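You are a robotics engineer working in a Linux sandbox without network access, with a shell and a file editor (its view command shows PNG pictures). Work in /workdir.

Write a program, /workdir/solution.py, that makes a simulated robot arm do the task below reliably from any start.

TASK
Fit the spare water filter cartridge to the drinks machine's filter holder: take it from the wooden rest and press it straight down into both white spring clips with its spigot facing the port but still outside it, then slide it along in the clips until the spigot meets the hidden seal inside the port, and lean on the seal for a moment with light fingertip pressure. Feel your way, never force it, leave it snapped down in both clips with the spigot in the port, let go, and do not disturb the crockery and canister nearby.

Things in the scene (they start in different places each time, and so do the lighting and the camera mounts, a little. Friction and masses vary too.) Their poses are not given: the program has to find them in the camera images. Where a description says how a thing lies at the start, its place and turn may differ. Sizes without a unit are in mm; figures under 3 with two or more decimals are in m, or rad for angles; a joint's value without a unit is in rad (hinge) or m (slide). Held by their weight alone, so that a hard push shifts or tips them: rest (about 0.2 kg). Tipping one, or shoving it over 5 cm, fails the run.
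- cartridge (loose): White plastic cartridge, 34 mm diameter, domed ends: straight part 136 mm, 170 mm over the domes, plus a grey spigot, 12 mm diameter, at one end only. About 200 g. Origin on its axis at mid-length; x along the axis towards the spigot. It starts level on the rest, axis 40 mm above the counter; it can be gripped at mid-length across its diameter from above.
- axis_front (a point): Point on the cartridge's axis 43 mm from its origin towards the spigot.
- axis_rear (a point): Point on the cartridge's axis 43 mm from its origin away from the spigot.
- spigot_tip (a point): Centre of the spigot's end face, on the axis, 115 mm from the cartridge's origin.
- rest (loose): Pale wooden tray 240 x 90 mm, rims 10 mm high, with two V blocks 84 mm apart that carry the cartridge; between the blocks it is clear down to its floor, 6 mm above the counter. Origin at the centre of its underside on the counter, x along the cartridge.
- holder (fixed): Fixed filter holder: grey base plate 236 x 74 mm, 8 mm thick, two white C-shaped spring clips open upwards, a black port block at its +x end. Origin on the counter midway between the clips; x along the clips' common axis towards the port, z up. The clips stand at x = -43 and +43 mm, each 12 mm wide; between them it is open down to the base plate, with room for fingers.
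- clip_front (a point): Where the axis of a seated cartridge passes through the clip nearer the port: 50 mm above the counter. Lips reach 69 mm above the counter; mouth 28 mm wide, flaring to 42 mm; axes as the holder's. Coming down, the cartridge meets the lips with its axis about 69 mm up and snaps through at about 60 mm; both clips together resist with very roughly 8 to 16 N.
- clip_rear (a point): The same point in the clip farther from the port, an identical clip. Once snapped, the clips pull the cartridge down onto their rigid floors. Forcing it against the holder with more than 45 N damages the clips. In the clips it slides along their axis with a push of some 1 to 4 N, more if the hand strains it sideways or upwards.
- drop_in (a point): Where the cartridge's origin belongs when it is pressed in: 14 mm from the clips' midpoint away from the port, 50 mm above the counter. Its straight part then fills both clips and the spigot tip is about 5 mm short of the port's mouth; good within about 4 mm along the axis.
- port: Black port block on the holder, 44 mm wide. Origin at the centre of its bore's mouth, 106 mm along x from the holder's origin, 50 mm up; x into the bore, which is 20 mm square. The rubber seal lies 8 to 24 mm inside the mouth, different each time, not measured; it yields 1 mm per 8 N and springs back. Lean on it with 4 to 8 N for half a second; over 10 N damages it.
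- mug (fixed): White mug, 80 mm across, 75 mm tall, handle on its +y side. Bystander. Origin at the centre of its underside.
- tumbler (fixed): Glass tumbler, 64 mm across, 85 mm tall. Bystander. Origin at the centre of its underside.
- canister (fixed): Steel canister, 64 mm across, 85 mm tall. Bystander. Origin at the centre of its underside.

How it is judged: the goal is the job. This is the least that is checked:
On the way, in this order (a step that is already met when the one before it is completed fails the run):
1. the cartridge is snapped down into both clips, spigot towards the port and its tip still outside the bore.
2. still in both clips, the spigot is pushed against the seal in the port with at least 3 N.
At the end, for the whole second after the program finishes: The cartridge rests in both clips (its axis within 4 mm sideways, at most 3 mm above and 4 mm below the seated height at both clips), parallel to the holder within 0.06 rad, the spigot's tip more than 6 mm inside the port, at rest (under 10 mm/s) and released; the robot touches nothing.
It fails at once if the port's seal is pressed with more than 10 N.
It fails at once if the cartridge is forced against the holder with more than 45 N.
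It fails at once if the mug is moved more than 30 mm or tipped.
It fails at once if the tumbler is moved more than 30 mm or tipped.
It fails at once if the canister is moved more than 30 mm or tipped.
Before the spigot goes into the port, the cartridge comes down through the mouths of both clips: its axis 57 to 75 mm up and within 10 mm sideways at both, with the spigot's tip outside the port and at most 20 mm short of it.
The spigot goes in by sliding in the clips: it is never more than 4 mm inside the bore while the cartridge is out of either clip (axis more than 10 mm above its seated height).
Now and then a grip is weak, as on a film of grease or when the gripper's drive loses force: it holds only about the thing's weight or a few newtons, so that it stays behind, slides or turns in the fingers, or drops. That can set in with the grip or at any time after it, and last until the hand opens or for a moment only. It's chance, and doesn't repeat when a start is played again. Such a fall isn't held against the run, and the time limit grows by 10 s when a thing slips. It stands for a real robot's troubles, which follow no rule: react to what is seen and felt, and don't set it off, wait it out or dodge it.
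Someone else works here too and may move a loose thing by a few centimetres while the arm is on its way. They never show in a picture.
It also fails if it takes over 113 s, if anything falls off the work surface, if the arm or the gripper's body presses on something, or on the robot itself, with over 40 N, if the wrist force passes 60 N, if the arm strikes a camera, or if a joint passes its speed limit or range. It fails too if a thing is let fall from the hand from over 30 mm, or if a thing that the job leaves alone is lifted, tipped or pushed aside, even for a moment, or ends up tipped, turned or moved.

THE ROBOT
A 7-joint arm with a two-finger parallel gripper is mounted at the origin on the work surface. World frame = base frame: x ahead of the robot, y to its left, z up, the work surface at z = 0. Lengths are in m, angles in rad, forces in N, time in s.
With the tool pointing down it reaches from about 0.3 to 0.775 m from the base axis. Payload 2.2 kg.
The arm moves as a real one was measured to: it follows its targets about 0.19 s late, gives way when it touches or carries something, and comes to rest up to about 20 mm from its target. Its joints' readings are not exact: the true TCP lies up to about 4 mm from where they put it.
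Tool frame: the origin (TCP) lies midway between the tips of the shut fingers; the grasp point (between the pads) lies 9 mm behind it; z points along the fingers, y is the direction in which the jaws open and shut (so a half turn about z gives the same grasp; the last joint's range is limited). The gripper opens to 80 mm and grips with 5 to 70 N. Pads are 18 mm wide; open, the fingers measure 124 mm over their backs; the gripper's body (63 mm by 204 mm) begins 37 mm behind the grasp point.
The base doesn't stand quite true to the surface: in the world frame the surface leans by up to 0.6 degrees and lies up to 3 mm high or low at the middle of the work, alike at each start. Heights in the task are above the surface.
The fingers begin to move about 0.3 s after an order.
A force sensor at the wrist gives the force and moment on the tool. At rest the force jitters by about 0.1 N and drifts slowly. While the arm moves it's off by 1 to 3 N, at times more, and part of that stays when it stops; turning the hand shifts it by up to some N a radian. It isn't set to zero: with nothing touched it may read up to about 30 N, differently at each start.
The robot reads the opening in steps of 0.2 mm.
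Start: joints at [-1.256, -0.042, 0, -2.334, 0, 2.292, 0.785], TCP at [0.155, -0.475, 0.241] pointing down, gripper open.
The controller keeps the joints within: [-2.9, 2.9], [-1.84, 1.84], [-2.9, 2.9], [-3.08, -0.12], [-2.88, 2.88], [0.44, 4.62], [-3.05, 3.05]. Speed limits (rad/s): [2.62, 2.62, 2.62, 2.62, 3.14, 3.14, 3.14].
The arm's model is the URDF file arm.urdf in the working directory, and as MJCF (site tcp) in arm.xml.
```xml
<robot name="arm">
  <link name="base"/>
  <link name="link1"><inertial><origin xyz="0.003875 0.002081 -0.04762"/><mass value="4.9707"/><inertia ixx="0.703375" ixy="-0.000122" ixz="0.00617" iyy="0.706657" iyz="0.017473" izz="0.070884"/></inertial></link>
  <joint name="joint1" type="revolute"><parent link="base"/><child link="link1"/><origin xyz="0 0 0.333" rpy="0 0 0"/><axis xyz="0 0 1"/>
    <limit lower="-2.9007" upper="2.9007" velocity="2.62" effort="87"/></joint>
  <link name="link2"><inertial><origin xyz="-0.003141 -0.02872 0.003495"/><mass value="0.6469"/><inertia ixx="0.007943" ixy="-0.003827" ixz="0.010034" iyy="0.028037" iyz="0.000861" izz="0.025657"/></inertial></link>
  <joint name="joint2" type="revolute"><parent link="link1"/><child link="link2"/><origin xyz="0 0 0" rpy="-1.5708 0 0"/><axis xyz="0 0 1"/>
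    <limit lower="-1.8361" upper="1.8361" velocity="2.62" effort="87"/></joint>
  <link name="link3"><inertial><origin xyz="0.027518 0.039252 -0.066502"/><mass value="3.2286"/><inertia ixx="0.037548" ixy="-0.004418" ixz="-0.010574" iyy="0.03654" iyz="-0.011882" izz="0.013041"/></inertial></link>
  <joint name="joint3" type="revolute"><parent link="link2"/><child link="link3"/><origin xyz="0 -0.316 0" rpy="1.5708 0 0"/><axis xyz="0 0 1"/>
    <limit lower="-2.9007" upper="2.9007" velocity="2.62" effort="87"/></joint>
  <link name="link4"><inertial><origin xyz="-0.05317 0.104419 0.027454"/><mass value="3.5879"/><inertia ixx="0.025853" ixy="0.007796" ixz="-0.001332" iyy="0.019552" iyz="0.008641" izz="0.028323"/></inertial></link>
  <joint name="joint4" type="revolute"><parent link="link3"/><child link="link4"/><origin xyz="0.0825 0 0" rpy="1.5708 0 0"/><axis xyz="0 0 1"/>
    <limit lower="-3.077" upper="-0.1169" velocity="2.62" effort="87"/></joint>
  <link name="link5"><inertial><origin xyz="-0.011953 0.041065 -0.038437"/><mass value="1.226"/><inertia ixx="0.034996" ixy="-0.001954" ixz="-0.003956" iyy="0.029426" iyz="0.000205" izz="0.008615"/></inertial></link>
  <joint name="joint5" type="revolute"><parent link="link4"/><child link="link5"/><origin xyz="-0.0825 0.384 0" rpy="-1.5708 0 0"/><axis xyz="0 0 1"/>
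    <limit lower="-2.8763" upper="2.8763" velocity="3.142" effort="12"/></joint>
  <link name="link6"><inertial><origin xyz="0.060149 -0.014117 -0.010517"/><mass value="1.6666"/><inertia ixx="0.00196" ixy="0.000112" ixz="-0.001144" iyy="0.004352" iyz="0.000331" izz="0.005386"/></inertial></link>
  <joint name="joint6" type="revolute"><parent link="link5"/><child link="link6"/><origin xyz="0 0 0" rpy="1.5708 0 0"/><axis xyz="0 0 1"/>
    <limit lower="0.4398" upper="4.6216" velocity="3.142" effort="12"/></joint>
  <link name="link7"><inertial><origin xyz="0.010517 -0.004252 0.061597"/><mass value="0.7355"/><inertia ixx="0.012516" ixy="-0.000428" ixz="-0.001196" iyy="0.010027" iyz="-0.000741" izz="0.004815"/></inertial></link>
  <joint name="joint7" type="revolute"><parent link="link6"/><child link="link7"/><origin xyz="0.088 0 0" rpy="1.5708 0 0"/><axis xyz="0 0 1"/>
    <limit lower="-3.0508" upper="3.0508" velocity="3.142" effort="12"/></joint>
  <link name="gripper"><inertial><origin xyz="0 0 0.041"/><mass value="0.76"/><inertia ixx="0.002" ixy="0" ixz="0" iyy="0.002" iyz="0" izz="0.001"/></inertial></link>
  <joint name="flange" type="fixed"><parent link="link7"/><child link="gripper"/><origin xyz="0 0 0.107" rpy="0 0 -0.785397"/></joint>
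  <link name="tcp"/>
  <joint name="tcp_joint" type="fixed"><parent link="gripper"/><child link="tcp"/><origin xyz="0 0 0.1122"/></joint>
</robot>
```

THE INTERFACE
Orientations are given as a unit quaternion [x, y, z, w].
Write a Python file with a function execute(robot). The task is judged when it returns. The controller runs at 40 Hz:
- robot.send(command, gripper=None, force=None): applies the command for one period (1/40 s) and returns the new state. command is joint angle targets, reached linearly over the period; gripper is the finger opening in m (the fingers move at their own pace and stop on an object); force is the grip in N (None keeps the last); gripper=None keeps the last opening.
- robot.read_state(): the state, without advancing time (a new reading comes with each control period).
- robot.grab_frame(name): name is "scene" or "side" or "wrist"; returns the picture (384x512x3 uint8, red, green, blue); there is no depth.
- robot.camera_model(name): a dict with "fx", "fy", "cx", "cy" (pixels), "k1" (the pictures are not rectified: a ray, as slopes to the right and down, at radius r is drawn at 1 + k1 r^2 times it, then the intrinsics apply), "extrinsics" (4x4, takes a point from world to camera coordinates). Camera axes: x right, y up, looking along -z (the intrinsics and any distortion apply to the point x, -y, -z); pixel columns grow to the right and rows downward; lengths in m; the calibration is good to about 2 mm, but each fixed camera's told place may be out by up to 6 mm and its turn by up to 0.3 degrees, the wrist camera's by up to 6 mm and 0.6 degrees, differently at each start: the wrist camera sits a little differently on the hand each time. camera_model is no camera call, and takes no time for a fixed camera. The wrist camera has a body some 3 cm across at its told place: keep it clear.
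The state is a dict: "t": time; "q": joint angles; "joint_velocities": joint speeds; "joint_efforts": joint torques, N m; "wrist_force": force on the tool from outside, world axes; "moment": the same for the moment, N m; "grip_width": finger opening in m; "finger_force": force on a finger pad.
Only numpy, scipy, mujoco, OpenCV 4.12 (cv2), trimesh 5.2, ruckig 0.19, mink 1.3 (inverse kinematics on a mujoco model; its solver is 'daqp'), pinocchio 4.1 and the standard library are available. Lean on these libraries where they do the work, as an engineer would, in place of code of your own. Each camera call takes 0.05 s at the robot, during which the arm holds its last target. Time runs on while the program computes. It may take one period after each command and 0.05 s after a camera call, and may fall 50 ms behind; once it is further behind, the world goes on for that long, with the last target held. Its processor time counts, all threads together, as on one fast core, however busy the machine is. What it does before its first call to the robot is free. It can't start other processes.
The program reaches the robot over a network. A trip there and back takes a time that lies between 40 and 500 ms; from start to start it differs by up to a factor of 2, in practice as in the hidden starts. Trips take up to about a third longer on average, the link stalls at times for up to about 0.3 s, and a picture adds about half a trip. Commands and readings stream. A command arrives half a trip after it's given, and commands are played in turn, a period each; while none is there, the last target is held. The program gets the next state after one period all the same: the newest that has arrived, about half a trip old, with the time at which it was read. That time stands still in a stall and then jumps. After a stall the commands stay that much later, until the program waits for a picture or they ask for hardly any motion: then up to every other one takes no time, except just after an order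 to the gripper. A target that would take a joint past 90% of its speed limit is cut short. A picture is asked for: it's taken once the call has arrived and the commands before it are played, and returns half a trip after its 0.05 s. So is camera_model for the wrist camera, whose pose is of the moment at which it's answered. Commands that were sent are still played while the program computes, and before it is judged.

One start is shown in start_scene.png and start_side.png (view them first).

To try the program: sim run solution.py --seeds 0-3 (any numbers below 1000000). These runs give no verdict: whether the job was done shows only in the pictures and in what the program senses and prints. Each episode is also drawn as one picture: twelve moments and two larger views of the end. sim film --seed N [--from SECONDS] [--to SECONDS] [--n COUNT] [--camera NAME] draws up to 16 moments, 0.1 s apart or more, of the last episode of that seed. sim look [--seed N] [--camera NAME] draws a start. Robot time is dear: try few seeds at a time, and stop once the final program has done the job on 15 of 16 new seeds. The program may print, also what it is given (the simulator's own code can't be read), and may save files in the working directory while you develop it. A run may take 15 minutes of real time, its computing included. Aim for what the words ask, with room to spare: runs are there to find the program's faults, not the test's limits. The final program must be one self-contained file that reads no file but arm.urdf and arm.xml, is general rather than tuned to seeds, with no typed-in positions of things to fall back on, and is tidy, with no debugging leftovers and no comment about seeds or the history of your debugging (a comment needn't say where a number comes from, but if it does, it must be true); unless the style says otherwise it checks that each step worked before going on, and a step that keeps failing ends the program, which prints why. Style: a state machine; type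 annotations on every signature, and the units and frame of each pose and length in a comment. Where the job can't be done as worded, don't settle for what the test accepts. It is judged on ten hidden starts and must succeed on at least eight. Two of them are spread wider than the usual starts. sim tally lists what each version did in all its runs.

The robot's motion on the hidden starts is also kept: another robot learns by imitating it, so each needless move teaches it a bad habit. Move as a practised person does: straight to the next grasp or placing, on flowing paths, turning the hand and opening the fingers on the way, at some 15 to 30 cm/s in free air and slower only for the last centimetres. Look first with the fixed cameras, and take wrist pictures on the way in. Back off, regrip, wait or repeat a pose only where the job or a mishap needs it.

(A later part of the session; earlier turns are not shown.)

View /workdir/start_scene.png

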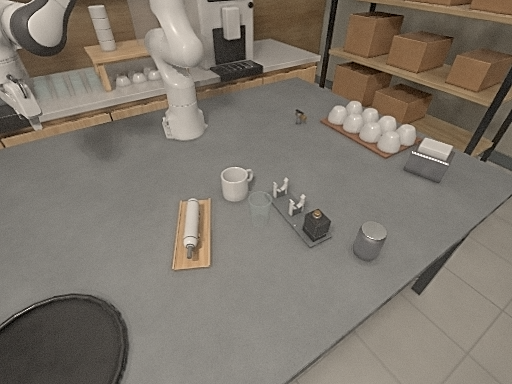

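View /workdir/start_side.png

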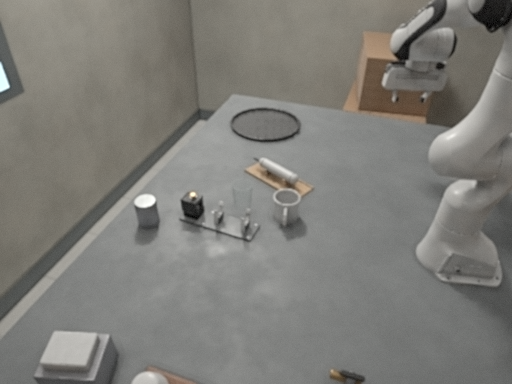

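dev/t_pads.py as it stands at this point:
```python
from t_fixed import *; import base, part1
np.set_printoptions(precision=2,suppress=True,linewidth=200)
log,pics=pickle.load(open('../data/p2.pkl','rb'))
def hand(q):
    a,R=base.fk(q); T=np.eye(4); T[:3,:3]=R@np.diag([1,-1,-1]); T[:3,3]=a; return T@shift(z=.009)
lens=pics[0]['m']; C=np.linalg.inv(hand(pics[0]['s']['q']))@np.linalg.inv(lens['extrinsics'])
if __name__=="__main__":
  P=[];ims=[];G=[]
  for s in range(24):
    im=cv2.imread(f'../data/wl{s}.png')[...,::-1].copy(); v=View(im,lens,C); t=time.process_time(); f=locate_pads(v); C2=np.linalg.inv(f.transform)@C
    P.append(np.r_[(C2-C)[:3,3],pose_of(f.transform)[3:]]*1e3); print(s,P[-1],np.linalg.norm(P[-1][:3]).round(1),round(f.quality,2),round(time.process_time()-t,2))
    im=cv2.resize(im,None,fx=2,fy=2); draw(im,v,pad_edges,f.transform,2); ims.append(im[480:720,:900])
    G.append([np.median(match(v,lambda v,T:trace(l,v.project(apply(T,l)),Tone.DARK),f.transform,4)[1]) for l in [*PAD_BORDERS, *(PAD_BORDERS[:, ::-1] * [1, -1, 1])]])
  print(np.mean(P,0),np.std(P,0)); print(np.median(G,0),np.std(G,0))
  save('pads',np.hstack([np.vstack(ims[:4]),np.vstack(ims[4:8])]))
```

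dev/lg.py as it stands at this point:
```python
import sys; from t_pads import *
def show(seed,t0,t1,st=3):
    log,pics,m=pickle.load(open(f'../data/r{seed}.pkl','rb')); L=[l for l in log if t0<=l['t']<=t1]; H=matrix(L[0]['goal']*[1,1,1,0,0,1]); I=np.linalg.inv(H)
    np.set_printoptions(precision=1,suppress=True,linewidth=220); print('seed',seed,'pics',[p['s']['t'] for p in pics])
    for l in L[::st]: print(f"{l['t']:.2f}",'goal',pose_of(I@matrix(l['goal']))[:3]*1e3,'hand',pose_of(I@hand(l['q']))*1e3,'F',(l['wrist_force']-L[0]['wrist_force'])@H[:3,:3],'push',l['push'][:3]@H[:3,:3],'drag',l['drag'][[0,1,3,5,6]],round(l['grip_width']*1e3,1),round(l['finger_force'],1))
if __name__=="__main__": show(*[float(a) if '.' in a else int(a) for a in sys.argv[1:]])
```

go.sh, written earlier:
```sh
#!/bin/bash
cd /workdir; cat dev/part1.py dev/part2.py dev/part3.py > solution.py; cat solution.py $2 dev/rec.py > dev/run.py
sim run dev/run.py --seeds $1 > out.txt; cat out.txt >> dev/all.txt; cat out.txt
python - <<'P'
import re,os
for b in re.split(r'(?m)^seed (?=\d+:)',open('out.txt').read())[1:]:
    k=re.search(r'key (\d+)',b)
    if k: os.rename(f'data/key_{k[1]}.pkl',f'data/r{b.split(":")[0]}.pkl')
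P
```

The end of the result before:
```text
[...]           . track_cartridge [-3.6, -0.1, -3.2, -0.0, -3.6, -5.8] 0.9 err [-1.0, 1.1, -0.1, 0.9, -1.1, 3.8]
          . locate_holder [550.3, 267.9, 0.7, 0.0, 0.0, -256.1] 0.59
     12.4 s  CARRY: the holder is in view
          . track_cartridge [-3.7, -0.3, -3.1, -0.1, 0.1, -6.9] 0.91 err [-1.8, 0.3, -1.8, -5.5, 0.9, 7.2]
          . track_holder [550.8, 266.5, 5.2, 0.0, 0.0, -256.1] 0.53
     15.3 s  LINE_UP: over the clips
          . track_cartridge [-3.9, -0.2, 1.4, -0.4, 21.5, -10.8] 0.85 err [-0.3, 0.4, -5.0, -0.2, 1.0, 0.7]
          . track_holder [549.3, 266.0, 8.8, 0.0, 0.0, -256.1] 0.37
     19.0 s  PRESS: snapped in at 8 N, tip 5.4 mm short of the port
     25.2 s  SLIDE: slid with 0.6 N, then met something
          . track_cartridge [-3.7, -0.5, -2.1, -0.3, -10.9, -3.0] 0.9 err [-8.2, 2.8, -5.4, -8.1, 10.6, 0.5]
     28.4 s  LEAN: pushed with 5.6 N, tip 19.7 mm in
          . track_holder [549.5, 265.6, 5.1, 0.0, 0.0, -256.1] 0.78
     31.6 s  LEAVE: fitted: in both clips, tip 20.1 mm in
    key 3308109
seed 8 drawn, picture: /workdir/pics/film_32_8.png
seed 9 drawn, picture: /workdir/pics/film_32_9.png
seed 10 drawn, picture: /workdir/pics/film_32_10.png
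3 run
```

```bash
cd /workdir/dev; cat > inj.py <<'E'

class _Inj:
    """Test harness: loosens the fingers in a given state, optionally hiding it from the finger sensors."""
    def __init__(s,r): s.r=r; s.n=0; s.on=False; s.done=False
    def __getattr__(s,k): return getattr(s.r,k)
    def fake(s,st):
        if s.on and _HIDE: st=dict(st,finger_force=60.)
        return st
    def read_state(s): return s.fake(s.r.read_state())
    def send(s,c,**k):
        if s.on and k.get('gripper',0)>.04: s.on=False
        if _JOB[0].state.name==_STATE and not s.done:
            s.n+=1
            if s.n>=_AT*40: s.on=s.done=True; s.n=0; k=dict(gripper=_WIDTH,force=5.)
        elif s.on:
            s.n+=1
            if s.n>_FOR*40: s.on=False; k=dict(gripper=0.,force=60.)
        return s.fake(s.r.send(c,**k))
_JOB=[]; _ji=Job.__init__
def _jinit(s,r): _JOB.append(s); _ji(s,_Inj(r))
Job.__init__=_jinit
E
cat > fault.sh <<'E'
#!/bin/bash
cd /workdir/dev; (cat inj.py; echo "_STATE,_AT,_FOR,_WIDTH,_HIDE='$2',$3,$4,$5,$6") > inj_now.py; echo "FAULT $@" >> all.txt; ./go.sh $1 dev/inj_now.py | cut -c1-170
E
chmod +x fault.sh; ./fault.sh 4 CARRY 0.9 0.4 0.045 0;  ./fault.sh 11 SLIDE 1.5 99 0.0352 1
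```

```text
seed 4: ran (45.31 s, 0.74 s of it while the program computed)
  peaks (forces smoothed over 0.04 s; joint_speed as a share of its limit): {'wrist_N': 13.76, 'joint_speed': 0.22}
  printed:
          . survey_holder [543.7, 303.2, 0.0, 0.0, 0.0, -276.4] 0.81
          . survey_cartridge [544.7, -265.9, 40.0, 0.0, 0.0, -503.5] 0.8
      1.0 s  SURVEY: found the holder and the cartridge
          . locate_pads [0.2, 2.0, -5.2, -0.1, -0.0, 1.3] 0.84
          . locate_cartridge [550.2, -271.5, 42.1, 0.0, 0.0, -495.2] 0.96 err [0.4, 0.5, 0.1, 0.3, -3.3, -1.9]
          . grasp [ 0.002  0.     0.    -0.     0.     0.   ] 0.08 0.0 []
      4.2 s  APPROACH: the cartridge is under the hand
          . track_cartridge [1.5, 1.5, 1.1, -0.1, -13.7, -1.5] 0.94 err [-1.2, 0.9, -1.0, 0.0, 2.7, -2.2]
      7.4 s  GRIP: gripped
      9.5 s  CARRY: the cartridge slipped out of the fingers
          . locate_cartridge [585.8, -55.4, 21.2, 0.0, 0.0, -262.6] 0.92 err [-1.3, 3.5, 2.3, 1.9, -4.9, -0.4]
     11.0 s  FIND: found the cartridge
          . locate_cartridge [584.6, -54.7, 19.5, 0.0, 0.0, -255.5] 0.96 err [0.0, -1.9, 0.1, -1.2, -3.3, -3.2]
          . grasp [ 0.032  0.     0.    -0.     0.     0.   ] 0.08 0.0016 [[0.716, -0.011, 0.085, 0.032], [0.561, -0.002, 0.085, 0.032]]
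     13.1 s  APPROACH: the cartridge is under the hand
          . track_cartridge [-27.4, 2.8, 3.5, 3.7, -8.1, -7.8] 0.88 err [-2.0, -0.2, -1.6, -3.7, 3.0, -2.0]
     16.2 s  GRIP: gripped
          . track_cartridge [-34.6, -0.1, -1.1, 0.0, 2.4, -3.8] 0.95 err [-0.3, 1.5, -0.8, -0.5, -1.7, 4.4]
          . locate_holder [552.3, 295.9, 1.8, 0.0, 0.0, -293.4] 0.62
     19.1 s  CARRY: the holder is in view
          . track_cartridge [-34.6, -0.6, -1.1, 0.0, 0.4, 3.2] 0.97 err [-1.7, 0.7, -1.7, -4.4, 0.3, 6.6]
          . track_holder [553.5, 296.0, 6.2, 0.0, 0.0, -293.4] 0.64
     21.6 s  LINE_UP: the grip is no good for pressing
     22.7 s  SET_DOWN: the cartridge rests on the lips
          . track_cartridge [-2.5, 0.4, -0.7, -3.5, -1.8, -9.6] 0.96 err [0.5, 0.2, -1.0, -2.3, -3.7, 4.8]
     25.9 s  GRIP: gripped at the holder
          . track_cartridge [-1.6, -0.2, -1.5, -0.0, -3.9, -6.4] 0.96 err [0.6, 1.3, -0.2, -0.2, -4.3, 5.1]
          . track_holder [552.6, 295.1, 6.1, 0.0, 0.0, -293.4] 0.71
     27.2 s  LINE_UP: over the clips
          . track_cartridge [-1.6, -0.2, -1.2, -0.0, -5.4, -7.3] 0.91 err [0.3, 0.3, 0.3, 1.5, -1.2, -0.0]
          . track_holder [552.9, 295.3, 6.6, 0.0, 0.0, -293.4] 0.82
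     31.3 s  PRESS: snapped in at 8 N, tip 8.6 mm short of the port
     38.1 s  SLIDE: slid with 0.4 N, then met something
          . track_cartridge [-1.6, -0.3, -1.5, -0.0, -12.6, -5.8] 0.92 err [-6.5, 2.8, 0.5, -5.6, 6.1, -1.6]
     41.1 s  LEAN: pushed with 5.4 N, tip 21.3 mm in
          . track_holder [552.8, 294.5, 6.3, 0.0, 0.0, -293.4] 0.79
     43.8 s  LEAVE: fitted: in both clips, tip 20.6 mm in
    key 2963496
seed 4 drawn, picture: /workdir/pics/film_33_4.png
1 run
seed 11: ran (44.04 s, 0.82 s of it while the program computed)
  peaks (forces smoothed over 0.04 s; joint_speed as a share of its limit): {'wrist_N': 13.45, 'joint_speed': 0.23}
  printed:
          . survey_holder [536.1, 115.9, 0.0, 0.0, 0.0, -341.4] 0.58
          . survey_cartridge [512.9, -279.9, 40.0, 0.0, 0.0, -300.6] 0.86
      1.8 s  SURVEY: found the holder and the cartridge
          . locate_pads [-5.9, 0.7, -2.4, -1.6, -0.0, -4.7] 0.94
          . locate_cartridge [507.6, -279.4, 42.3, 0.0, 0.0, -320.2] 0.98 err [0.7, 0.6, 0.1, -0.6, -3.5, -1.7]
          . grasp [ 0.002  0.     0.    -0.     0.     0.   ] 0.08 0.0 []
      5.3 s  APPROACH: the cartridge is under the hand
          . track_cartridge [-0.4, 2.4, 0.3, -0.4, -11.9, -10.1] 0.95 err [-0.7, 0.9, -1.0, 0.5, 1.7, 2.8]
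      8.9 s  GRIP: gripped
          . track_cartridge [-1.9, 0.4, -0.6, -0.0, -6.9, -1.2] 0.92 err [0.1, 1.6, -0.7, 0.2, -0.3, 3.8]
          . locate_holder [540.9, 105.3, 0.7, 0.0, 0.0, -331.4] 0.72
     12.1 s  CARRY: the holder is in view
          . track_cartridge [-1.8, -0.1, 0.2, -0.1, -6.2, 1.6] 0.93 err [-1.5, 0.5, -1.5, -5.2, 1.5, 10.6]
          . track_holder [544.4, 107.9, 5.4, 0.0, 0.0, -331.4] 0.82
     14.8 s  LINE_UP: over the clips
          . track_cartridge [-1.8, -0.3, 0.4, -0.1, -12.3, 6.0] 0.94 err [0.3, 0.2, 0.3, 1.2, -1.8, -0.1]
          . track_holder [542.6, 107.4, 4.4, 0.0, 0.0, -331.4] 0.63
     19.3 s  PRESS: snapped in at 17 N, tip 6.4 mm short of the port
          . track_cartridge [-34.1, -2.1, -10.1, -2.2, 32.0, 11.1] 0.91 err [2.1, -1.3, 2.5, 0.6, -1.2, -0.2]
     27.6 s  SLIDE: the grip gave way before the seal was felt
          . track_cartridge [-1.2, 0.9, -1.3, 0.0, -0.4, -9.4] 0.94 err [-0.1, 0.5, -1.3, 1.7, -1.0, 1.9]
     31.7 s  GRIP: gripped at the holder
     36.0 s  SLIDE: slid with 1.0 N, then met something
          . track_cartridge [-0.9, -0.3, -2.8, -0.0, -14.4, -7.9] 0.91 err [-8.0, 4.4, -1.1, -5.0, 11.2, -0.7]
     39.1 s  LEAN: pushed with 6.3 N, tip 12.9 mm in
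          . track_holder [541.7, 105.7, 4.7, 0.0, 0.0, -331.4] 0.78
     42.4 s  LEAVE: fitted: in both clips, tip 12.6 mm in
    key 2747514
seed 11 drawn, picture: /workdir/pics/film_34_11.png
1 run
```

View /workdir/pics/film_33_4.png

```bash
cd /workdir/dev; export OMP_NUM_THREADS=1 OPENBLAS_NUM_THREADS=1; cat > t_fall.py <<'E'
from t_pads import *; import sys
np.set_printoptions(precision=3)
for s in sys.argv[1:]:
    log,pics,m=pickle.load(open(f'../data/r{s}.pkl','rb'))
    P=[p for p in pics if p['name']!='wrist']
    for k in range(0,len(P),2):
        vs=[View(p['im'],m[p['name']],np.linalg.inv(m[p['name']]['extrinsics'])) for p in P[k:k+2]]; t=time.process_time()
        print(s,k,[(pose_of(f.transform)[[0,1,2,5]],round(f.quality,2)) for f in sorted(survey_fallen(vs,np.eye(4)),key=lambda f:-f.quality)[:3]],round(time.process_time()-t,2))
E
cp ../data/r4.pkl ../data/r1004.pkl; python t_fall.py 1004 1 2 3 5 6 7 8; python lg.py 11 14.7 20.5 5;  python lg.py 11 34.5 41.5 6
```

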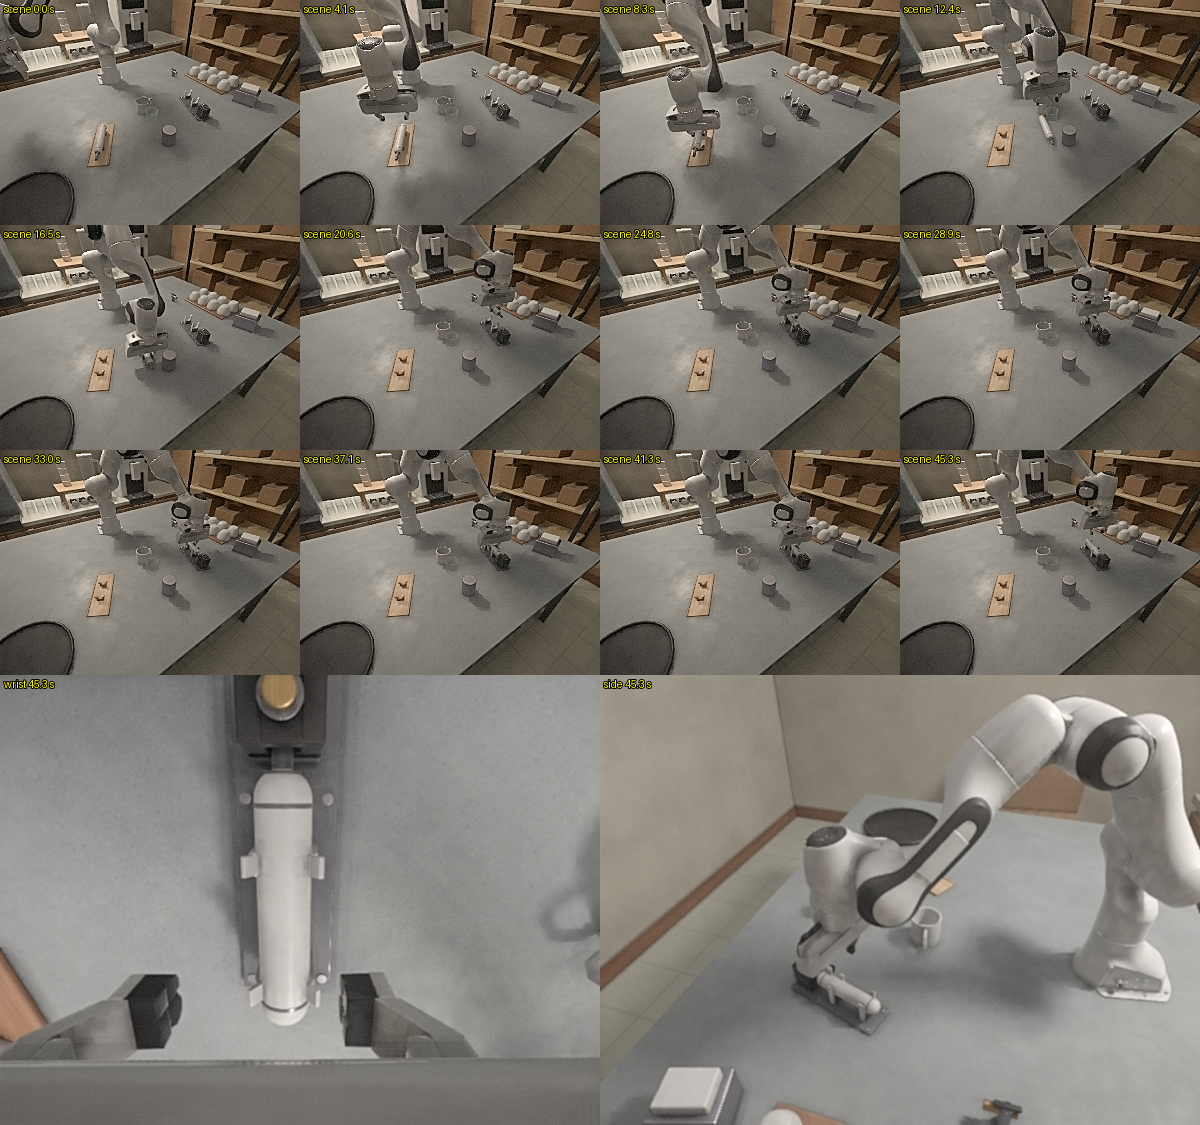

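```text
1004 0 [(array([ 0.547, -0.263,  0.045, -0.509]), 0.88), (array([ 0.547, -0.264,  0.045, -0.519]), 0.83), (array([ 0.545, -0.287,  0.017, -0.481]), 0.83)] 0.34
1004 2 [(array([ 0.578, -0.047,  0.017, -0.26 ]), 0.84), (array([ 0.572, -0.046,  0.017, -0.256]), 0.83), (array([ 0.566, -0.047,  0.017, -0.128]), 0.72)] 0.32
1 0 [(array([0.511, 0.308, 0.017, 0.11 ]), 0.96), (array([0.49 , 0.328, 0.045, 0.142]), 0.92), (array([0.49 , 0.306, 0.017, 0.137]), 0.92)] 0.32
2 0 [(array([ 0.5  , -0.27 ,  0.045, -0.985]), 0.97), (array([ 0.492, -0.294,  0.017, -0.979]), 0.96), (array([ 0.498, -0.267,  0.045, -0.98 ]), 0.95)] 0.34
3 0 [(array([ 0.439,  0.232,  0.045, -0.348]), 0.89), (array([ 0.439,  0.232,  0.045, -0.345]), 0.89), (array([ 0.448,  0.23 ,  0.045, -0.373]), 0.86)] 0.3
5 0 [(array([ 0.597,  0.121,  0.045, -0.819]), 0.96), (array([ 0.597,  0.115,  0.017, -0.812]), 0.91), (array([ 0.587,  0.131,  0.045, -0.809]), 0.89)] 0.25
6 0 [(array([ 0.588, -0.163,  0.045, -0.341]), 0.94), (array([ 0.59 , -0.163,  0.045, -0.331]), 0.93), (array([ 0.602, -0.185,  0.017, -0.349]), 0.89)] 0.3
7 0 [(array([ 0.526,  0.1  ,  0.045, -0.033]), 0.92), (array([ 0.527,  0.1  ,  0.045, -0.046]), 0.91), (array([ 0.526,  0.1  ,  0.045, -0.042]), 0.89)] 0.33
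8 0 [(array([ 0.551, -0.295,  0.045, -0.464]), 0.91), (array([ 0.551, -0.295,  0.045, -0.465]), 0.9), (array([ 0.523, -0.292,  0.017, -0.476]), 0.87)] 0.31
seed 11 pics [0.9667, 1.75, 5.2583, 7.5833, 12.05, 14.675, 19.325, 27.6, 30.6833, 39.125, 42.3833]
14.70 goal [0. 0. 0.] hand [-1.6 -0.  -1.4 -5.2  8.4 10.5] F [0. 0. 0.] push [0. 0. 0.] drag [ 1.  1.  1.  1. -1.] 33.1 60.0
14.82 goal [-1.6  0.  -1.5] hand [-1.6 -0.  -1.4 -5.2  8.4 10.6] F [-0.1 -0.1 -0.1] push [0. 0. 0.] drag [ 1.   1.   1.   1.  -0.9] 33.1 60.0
14.93 goal [-0.3  1.3 -2.3] hand [-1.6 -0.  -1.4 -5.2  8.4 10.6] F [ 0.  -0.1  0.1] push [0. 0. 0.] drag [1.  1.  1.  1.  0.4] 33.1 60.0
15.07 goal [ 1.6  3.2 -4.3] hand [-1.6 -0.  -1.5 -5.2  8.5 10.6] F [ 0.1 -0.   0. ] push [0. 0. 0.] drag [1. 1. 1. 1. 1.] 33.1 60.0
15.11 goal [ 2.4  4.  -6.8] hand [-1.6 -0.  -1.4 -5.2  8.5 10.5] F [ 0.  -0.1  0. ] push [0. 0. 0.] drag [1. 1. 1. 1. 1.] 33.1 60.0
15.31 goal [ 2.4  4.  -7.5] hand [-1.6 -0.  -1.5 -5.2  8.4 10.5] F [ 0.1 -0.   0. ] push [-0. -0.  0.] drag [0.9 1.  1.  1.  0.9] 33.1 60.0
15.38 goal [ 2.7  4.  -9.6] hand [-1.6  0.  -1.4 -5.2  8.4 10.6] F [-0.1 -0.1 -0. ] push [-0. -0.  0.] drag [0.6 1.  1.  1.  0.4] 33.1 60.0
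15.51 goal [  2.9   4.  -11.7] hand [-1.6 -0.1 -1.6 -5.3  8.6 10.6] F [-0.  -0.2 -0.1] push [-0. -0.  0.] drag [ 0.2  1.   1.   1.  -0.1] 33.1 60.0
15.69 goal [  3.2   4.  -13.8] hand [-1.4  0.1 -2.1 -5.5  9.   7.6] F [ 0.  -0.2  0. ] push [-0. -0.  0.] drag [-0.2  1.   1.   1.  -0.7] 33.1 60.0
15.78 goal [  3.4   4.  -15.9] hand [-0.7  0.5 -2.9 -5.5  8.9  4.5] F [ 0.2 -0.4  0.3] push [-0. -0.  0.] drag [-0.5  1.   1.   1.  -1. ] 33.1 60.0
15.91 goal [  3.6   4.  -18. ] hand [ 0.1  1.  -5.  -5.6  8.9  2.5] F [ 0.  -0.2 -0. ] push [-0.  -0.1  0. ] drag [-0.7  1.   1.   1.  -1. ] 33.1 60.0
16.06 goal [  3.7   4.  -20.1] hand [ 0.9  1.5 -7.1 -5.   7.9  2.5] F [-0.2  1.   1.1] push [-0. -0.  0.] drag [-0.9  1.   1.   1.  -1. ] 33.1 60.0
16.18 goal [  3.8   4.  -22.1] hand [ 1.7  1.9 -7.8 -4.1  6.4  2.6] F [-0.2  1.1  1.5] push [ 0.   0.1 -0.1] drag [-1.  1.  1.  1. -1.] 33.1 60.0
16.31 goal [  3.8   4.  -22.1] hand [ 2.5  2.4 -8.8 -3.   4.8  2.2] F [-0.2  1.7  2. ] push [ 0.   0.2 -1.3] drag [-1.   1.   1.   0.9 -1. ] 33.1 60.0
16.43 goal [  3.8   4.  -22.1] hand [ 3.2  2.9 -9.9 -1.9  3.4  1.7] F [-0.7  1.6  2.9] push [ 0.   0.3 -2.6] drag [-1.   0.9  0.9  1.  -1. ] 33.1 60.0
16.56 goal [  3.7   4.  -22.1] hand [  3.7   3.1 -10.7  -1.1   2.5   1.1] F [-0.7  0.4  4.3] push [ 0.   0.5 -3.8] drag [-0.9  0.7  0.5  1.  -0.9] 33.1 60.0
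16.70 goal [  3.6   4.  -22.1] hand [  3.8   3.2 -11.   -0.5   1.8   1. ] F [-0.8  0.1  5.2] push [ 0.   0.5 -5.1] drag [-0.7  0.5  0.1  1.  -0.7] 33.1 60.0
16.82 goal [  3.5   4.  -22.1] hand [  3.9   3.3 -11.5  -0.    0.9   1. ] F [-0.7 -0.5  6. ] push [ 0.   0.5 -6.3] drag [-0.6  0.3 -0.4  1.  -0.6] 33.1 60.0
16.94 goal [  3.4   4.  -22.1] hand [  4.    3.3 -12.    0.1   0.7   1. ] F [-0.3 -0.6  6.9] push [ 0.   0.5 -7.6] drag [-0.4 -0.  -0.9  1.  -0.5] 33.1 60.0
17.02 goal [  3.3   4.  -22.1] hand [  4.1   3.4 -12.4   0.3   0.4   1.1] F [-0.3 -1.   7.3] push [ 0.   0.4 -8.8] drag [-0.3 -0.3 -1.   1.  -0.3] 33.1 60.0
17.13 goal [  3.2   4.  -22.1] hand [  4.1   3.4 -12.9   0.5  -0.1   1. ] F [-0.1 -1.   7.6] push [  0.    0.3 -10.1] drag [-0.1 -0.6 -1.   1.  -0.1] 33.1 60.0
17.32 goal [  3.1   4.  -22.1] hand [  4.2   3.4 -13.8   0.9  -0.8   1. ] F [-0.2 -1.1  8.2] push [  0.    0.2 -11.3] drag [ 0.1 -0.9 -1.   1.   0. ] 33.1 60.0
17.43 goal [  3.    4.  -22.1] hand [  4.2   3.4 -14.3   1.1  -1.1   1. ] F [-0.1 -1.1  8.4] push [  0.    0.1 -12.6] drag [ 0.2 -1.  -1.   1.   0.2] 33.1 60.0
17.55 goal [  2.9   4.  -22.1] hand [  4.1   3.4 -15.2   1.5  -1.8   1. ] F [ 0.9 -0.6  8.1] push [  0.    0.  -13.8] drag [ 0.4 -1.  -1.   1.   0.4] 33.1 60.0
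17.63 goal [  2.8   4.  -22.1] hand [  3.9   3.3 -16.    2.1  -2.8   1. ] F [ 1.2 -0.1  7.7] push [  0.    0.  -15.1] drag [ 0.6 -1.  -1.   1.   0.5] 33.1 60.0
17.63 goal [  2.7   4.  -22.1] hand [  3.9   3.3 -16.    2.1  -2.8   1. ] F [ 1.2 -0.1  7.7] push [ -0.   -0.  -16.3] drag [ 0.7 -1.  -1.   1.   0.7] 33.1 60.0
17.92 goal [  2.6   4.  -22.1] hand [  2.6   2.8 -21.2   1.2  -1.3   1.5] F [1.  3.1 3.4] push [  0.    0.1 -17.6] drag [ 0.9 -1.  -1.   1.   0.8] 33.0 60.0
18.07 goal [  2.7   4.  -22.1] hand [ -0.7   2.6 -28.7  -3.    6.8   3.5] F [-12.2  -7.1  52. ] push [  0.    0.4 -18.8] drag [ 0.7 -0.8 -0.6  0.8  0.7] 33.1 60.0
18.18 goal [  1.6   3.6 -24.1] hand [ -0.6   2.8 -28.6  -2.5   6.1   3.4] F [-1.2  1.6  8.4] push [  0.    0.3 -12.9] drag [ 0.1  0.4 -0.9  1.  -0.1] 33.1 60.0
18.30 goal [  0.6   3.1 -26.2] hand [ -0.6   2.8 -28.6  -2.5   6.1   3.4] F [-1.3  1.7  8.4] push [ 0.   0.1 -7.1] drag [ 0.1  1.  -0.9  1.  -0.1] 33.1 60.0
18.41 goal [ -0.5   2.7 -28.3] hand [ -0.7   2.8 -28.6  -2.5   6.1   3.5] F [-0.8  1.8  8.5] push [ 0.   0.  -1.2] drag [ 0.1  1.  -0.8  1.  -0. ] 33.1 60.0
19.40 goal [ -0.2   2.6 -28.7] hand [ -0.5   2.9 -28.4  -1.8   5.    3.4] F [-1.8  0.7  4.3] push [0.  0.1 0.3] drag [-0.7  1.   0.2  0.  -0.9] 33.1 60.0
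19.49 goal [  0.4   2.6 -28.7] hand [ -0.5   2.9 -28.4  -1.8   5.    3.4] F [-1.8  0.7  4.5] push [0.  0.1 0.6] drag [-1.  1.  1. -1. -1.] 33.1 60.0
19.76 goal [  1.1   2.6 -28.7] hand [ -0.5   2.9 -28.4  -1.8   5.    3.4] F [-1.8  0.7  4.4] push [0.  0.2 1. ] drag [-1.  1.  1. -1. -1.] 33.1 60.0
19.83 goal [  1.7   2.6 -28.7] hand [ -0.5   2.9 -28.4  -1.9   5.1   3.5] F [-1.8  0.8  4.4] push [0.  0.3 1.3] drag [-1.  1.  1. -1. -1.] 33.1 60.0
20.00 goal [  2.4   2.6 -28.7] hand [ -0.5   2.9 -28.4  -1.8   5.    3.4] F [-1.8  0.8  3.9] push [0.  0.3 1.7] drag [-1.  1.  1. -1. -1.] 33.1 60.0
20.12 goal [  3.    2.6 -28.7] hand [ -0.1   3.1 -28.1  -1.5   4.4   3.4] F [-0.1  1.2 -0.9] push [0.  0.4 1.9] drag [-1.  1.  1. -1. -1.] 33.1 60.0
20.23 goal [  3.7   2.6 -28.7] hand [  0.1   3.2 -28.   -1.6   4.7   3.4] F [-0.2  1.  -1.3] push [0.  0.5 1.8] drag [-1.  1.  1. -1. -1.] 33.1 60.0
20.33 goal [  4.3   2.6 -28.7] hand [  0.2   3.3 -27.8  -1.9   5.1   3.4] F [-0.2  0.7 -1.6] push [0.  0.6 1.7] drag [-1.  1.  1. -1. -1.] 33.1 60.0
20.46 goal [  5.    2.6 -28.7] hand [  0.3   3.4 -27.7  -2.3   5.9   3.4] F [-0.3  0.4 -1.7] push [0.  0.7 1.5] drag [-1.  1.  1. -1. -1.] 33.1 60.0
seed 11 pics [0.9667, 1.75, 5.2583, 7.5833, 12.05, 14.675, 19.325, 27.6, 30.6833, 39.125, 42.3833]
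34.50 goal [0. 0. 0.] hand [-6.2  1.8 -1.2  0.5  1.2 -1.2] F [0. 0. 0.] push [ 0.   0.5 -1.4] drag [-1.  1.  1. -1. -1.] 33.1 59.9
34.60 goal [ 0.8 -0.   0. ] hand [-5.7  1.8 -1.2  0.5  1.2 -1.2] F [-0.  -0.3 -0.1] push [ 0.   0.5 -1.4] drag [-1.  1.  1. -1. -1.] 33.1 59.9
34.73 goal [ 1.6 -0.   0. ] hand [-5.1  1.8 -1.2  0.5  1.3 -1.2] F [ 0.2 -0.  -0.4] push [ 0.   0.5 -1.4] drag [-1.  1.  1. -1. -1.] 33.1 59.9
34.87 goal [ 2.3 -0.   0. ] hand [-4.3  1.8 -1.2  0.5  1.2 -1.2] F [ 0.3  0.  -0.1] push [ 0.   0.5 -1.5] drag [-1.  1.  1. -1. -1.] 33.1 59.9
35.10 goal [ 3.1 -0.   0. ] hand [-3.2  1.7 -1.2  0.5  1.3 -1.2] F [0.3 0.  0.1] push [ 0.   0.5 -1.4] drag [-1.  1.  1. -1. -1.] 33.1 59.9
35.22 goal [ 3.9 -0.1  0. ] hand [-2.6  1.7 -1.2  0.5  1.2 -1.3] F [ 0.1  0.2 -0. ] push [ 0.   0.5 -1.4] drag [-1.  1.  1. -1. -1.] 33.1 59.9
35.33 goal [ 4.7 -0.1  0. ] hand [-2.2  1.7 -1.2  0.5  1.2 -1.3] F [ 0.3 -0.1 -0.1] push [ 0.   0.6 -1.4] drag [-1.  1.  1. -1. -1.] 33.1 59.9
35.42 goal [ 5.4 -0.1  0. ] hand [-1.8  1.7 -1.2  0.5  1.3 -1.2] F [-0.1 -0.1 -0.1] push [ 0.   0.6 -1.4] drag [-1.  1.  1. -1. -1.] 33.1 59.9
35.70 goal [ 6.2 -0.1  0. ] hand [-1.7  1.7 -1.1 -0.6  3.2 -1.1] F [-0.8  0.   0.3] push [ 0.   0.6 -1.4] drag [-1.  1.  1. -1. -1.] 33.1 59.9
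35.85 goal [ 7.  -0.1  0. ] hand [-1.6  1.7 -1.2 -1.1  4.2 -1.1] F [-1.2 -0.1  0.5] push [ 0.   0.6 -1.4] drag [-1.  1.  1. -1. -1.] 33.1 59.9
35.92 goal [ 7.8 -0.1  0. ] hand [-1.6  1.7 -1.2 -1.4  4.7 -1.1] F [-1.4 -0.1  0.5] push [ 0.   0.6 -1.3] drag [-1.  1.  1. -1. -1.] 33.1 59.9
36.14 goal [ 8.  -0.1  0. ] hand [-1.5  1.7 -1.1 -2.2  6.2 -1. ] F [-2.1 -0.2  0.6] push [ 0.   0.6 -1.3] drag [-1.  1.  1. -1. -1.] 33.1 60.0
36.24 goal [ 8.  -0.1  0. ] hand [-1.4  1.7 -1.1 -2.6  6.8 -1. ] F [-2.1 -0.3  0.6] push [ 0.   0.6 -1.3] drag [-1.  1.  1. -1. -1.] 33.1 60.0
36.31 goal [ 8.  -0.1  0. ] hand [-1.4  1.7 -1.1 -2.8  7.3 -1. ] F [-2.5 -0.2  0.7] push [ 0.   0.6 -1.3] drag [-1.  1.  1. -1. -1.] 33.1 60.0
36.60 goal [ 8.  -0.1  0. ] hand [-1.3  1.7 -1.1 -3.9  9.3 -0.8] F [-3.4 -0.3  0.8] push [ 0.   0.6 -1.3] drag [-1.  1.  1. -1. -1.] 33.1 60.0
36.72 goal [ 8.  -0.1  0. ] hand [-1.2  1.7 -1.1 -4.3 10.  -0.8] F [-3.5 -0.3  0.9] push [ 0.   0.6 -1.3] drag [-1.  1.  1. -1. -1.] 33.1 60.0
36.88 goal [ 8.  -0.1  0. ] hand [-1.2  1.7 -1.1 -4.7 10.7 -0.7] F [-3.7 -0.3  0.9] push [ 0.4  0.6 -1.3] drag [-1.  1.  1. -1. -1.] 33.1 60.0
37.02 goal [ 8.  -0.1  0. ] hand [-1.2  1.7 -1.1 -4.7 10.8 -0.7] F [-3.6 -0.2  0.9] push [ 0.9  0.5 -1.3] drag [-1.  1.  1. -1. -1.] 33.1 60.0
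37.19 goal [ 8.  -0.1  0. ] hand [-1.2  1.6 -1.1 -4.8 10.8 -0.8] F [-3.7 -0.4  0.8] push [ 1.3  0.5 -1.3] drag [-1.  1.  1. -1. -1.] 33.1 60.0
37.34 goal [ 8.  -0.1  0. ] hand [-1.2  1.6 -1.1 -4.8 10.8 -0.8] F [-3.6 -0.3  0.9] push [ 1.8  0.5 -1.3] drag [-1.  1.  1. -1. -1.] 33.1 60.0
37.44 goal [ 8.  -0.1  0. ] hand [-1.2  1.7 -1.1 -4.7 10.8 -0.8] F [-3.7 -0.3  0.8] push [ 2.1  0.5 -1.3] drag [-1.  1.  1. -1. -1.] 33.1 60.0
37.60 goal [ 8.  -0.1  0. ] hand [-1.1  1.6 -1.1 -4.8 10.9 -0.7] F [-4.  -0.2  0.9] push [ 2.1  0.5 -1.3] drag [-1.  1.  1. -1. -1.] 33.1 60.0
37.79 goal [ 8.  -0.1  0. ] hand [-1.   1.6 -1.1 -4.8 10.9 -0.7] F [-4.6 -0.2  0.9] push [ 2.1  0.5 -1.3] drag [-1.  1.  1. -1. -1.] 33.1 60.0
37.95 goal [ 8.  -0.1  0. ] hand [-0.9  1.6 -1.1 -4.9 11.  -0.7] F [-5.  -0.2  0.9] push [ 2.1  0.5 -1.3] drag [-1.  1.  1. -1. -1.] 33.1 60.0
38.08 goal [ 8.  -0.1  0. ] hand [-0.9  1.6 -1.1 -4.9 11.1 -0.7] F [-5.1 -0.2  1. ] push [ 2.1  0.5 -1.3] drag [-1.  1.  1. -1. -1.] 33.1 60.0
38.17 goal [ 8.  -0.1  0. ] hand [-0.9  1.6 -1.1 -4.9 11.1 -0.7] F [-5.2 -0.2  0.9] push [ 2.1  0.5 -1.3] drag [-1.  1.  1. -1. -1.] 33.1 60.0
38.38 goal [ 8.  -0.1  0. ] hand [-0.9  1.6 -1.1 -5.  11.2 -0.7] F [-5.2 -0.1  1. ] push [ 2.1  0.5 -1.3] drag [-1.  1.  1. -1. -1.] 33.1 60.0
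39.21 goal [ 5.8  0.3 -0.3] hand [-0.9  1.6 -1.1 -5.  11.2 -0.7] F [-5.2 -0.1  0.9] push [ 1.6  0.4 -1. ] drag [-0.2  0.2  0.2 -0.6 -0.2] 33.1 60.0
39.36 goal [ 1.3  1.2 -0.8] hand [-0.9  1.6 -1.1 -5.  11.2 -0.7] F [-5.2 -0.2  0.9] push [ 0.5  0.1 -0.3] drag [ 1.  -1.  -1.  -0.6  1. ] 33.1 60.0
39.43 goal [-0.9  1.6 -1.1] hand [-0.9  1.6 -1.1 -5.  11.2 -0.7] F [-5.2 -0.1  1. ] push [0. 0. 0.] drag [ 1.  -1.  -1.  -0.6  1. ] 33.1 60.0
39.65 goal [-0.9  1.6 -1.1] hand [-0.9  1.6 -1.1 -5.  11.2 -0.7] F [-5.1 -0.2  1. ] push [0. 0. 0.] drag [ 1.  -1.  -1.  -0.6  1. ] 33.1 60.0
39.76 goal [-0.9  1.6 -1.1] hand [-0.9  1.6 -1.1 -5.  11.2 -0.7] F [-5. -0.  1.] push [0. 0. 0.] drag [ 1.  -1.  -1.  -0.6  1. ] 33.1 60.0
39.96 goal [-0.9  1.6 -1.1] hand [-1.2  1.6 -1.2 -5.2 11.6 -0.4] F [-2.  -0.2  0.7] push [0. 0. 0.] drag [ 1.  -1.  -1.  -0.6  1. ] 33.1 60.0
40.11 goal [-0.9  1.6 -1.1] hand [-1.5  1.6 -1.2 -5.3 11.8 -0.2] F [-0.3 -0.3  0.2] push [0. 0. 0.] drag [ 1.  -1.  -1.  -0.6  1. ] 33.1 60.0
40.26 goal [-0.9  1.6 -1.1] hand [-1.5  1.6 -1.2 -5.3 11.8 -0.2] F [-0.3 -0.2  0.2] push [0. 0. 0.] drag [ 1.  -1.  -1.  -0.6  1. ] 33.1 60.0
40.38 goal [-0.9  1.6 -1.1] hand [-1.6  1.7 -1.1 -5.3 11.8 -0.1] F [ 1.  -0.2 -0.4] push [0. 0. 0.] drag [ 1.  -1.  -1.  -0.6  1. ] 40.0 0.0
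40.56 goal [-0.9  1.6  1.6] hand [-1.6  1.7 -1.1 -5.3 11.8 -0.2] F [ 1.  -0.1 -0.4] push [0. 0. 0.] drag [ 1. -1. -1. -1.  1.] 54.8 0.0
40.70 goal [-0.9  1.6 15.6] hand [-1.5  1.6 -1.1 -5.3 11.8 -0.2] F [ 1.  -0.2 -0.3] push [0. 0. 0.] drag [ 0.9 -1.  -1.  -1.   1. ] 55.9 0.0
40.87 goal [-0.9  1.6 41. ] hand [-1.5  1.7 -1.1 -5.3 11.8 -0.2] F [ 0.9 -0.2 -0.3] push [0. 0. 0.] drag [ 0.7 -1.  -1.  -1.   1. ] 56.0 0.0
41.00 goal [-0.9  1.6 68.1] hand [-1.6  1.7 -1.1 -5.3 11.8 -0.1] F [ 1.  -0.3 -0.3] push [0. 0. 0.] drag [ 0.6 -1.  -0.8 -1.   1. ] 56.0 0.0
41.10 goal [-0.9  1.6 87.8] hand [-1.5  1.7 -1.  -5.1 11.5 -0.1] F [ 1.  -0.3 -0.5] push [0. 0. 0.] drag [ 0.5 -1.   0.7 -1.   1. ] 56.0 0.0
41.32 goal [-0.9  1.6 97.5] hand [ 0.4  2.7  7.6 -2.6  7.1 -0.1] F [ 0.7 -0.1 -0.6] push [0. 0. 0.] drag [ 0.5 -1.   1.  -1.   1. ] 56.0 0.0
41.48 goal [-0.9  1.6 98.9] hand [ 2.2  3.9 29.7 -2.2  6.8 -0. ] F [ 1.5  0.  -1.3] push [0. 0. 0.] drag [ 0.5 -1.   1.  -1.   1. ] 56.0 0.0
```

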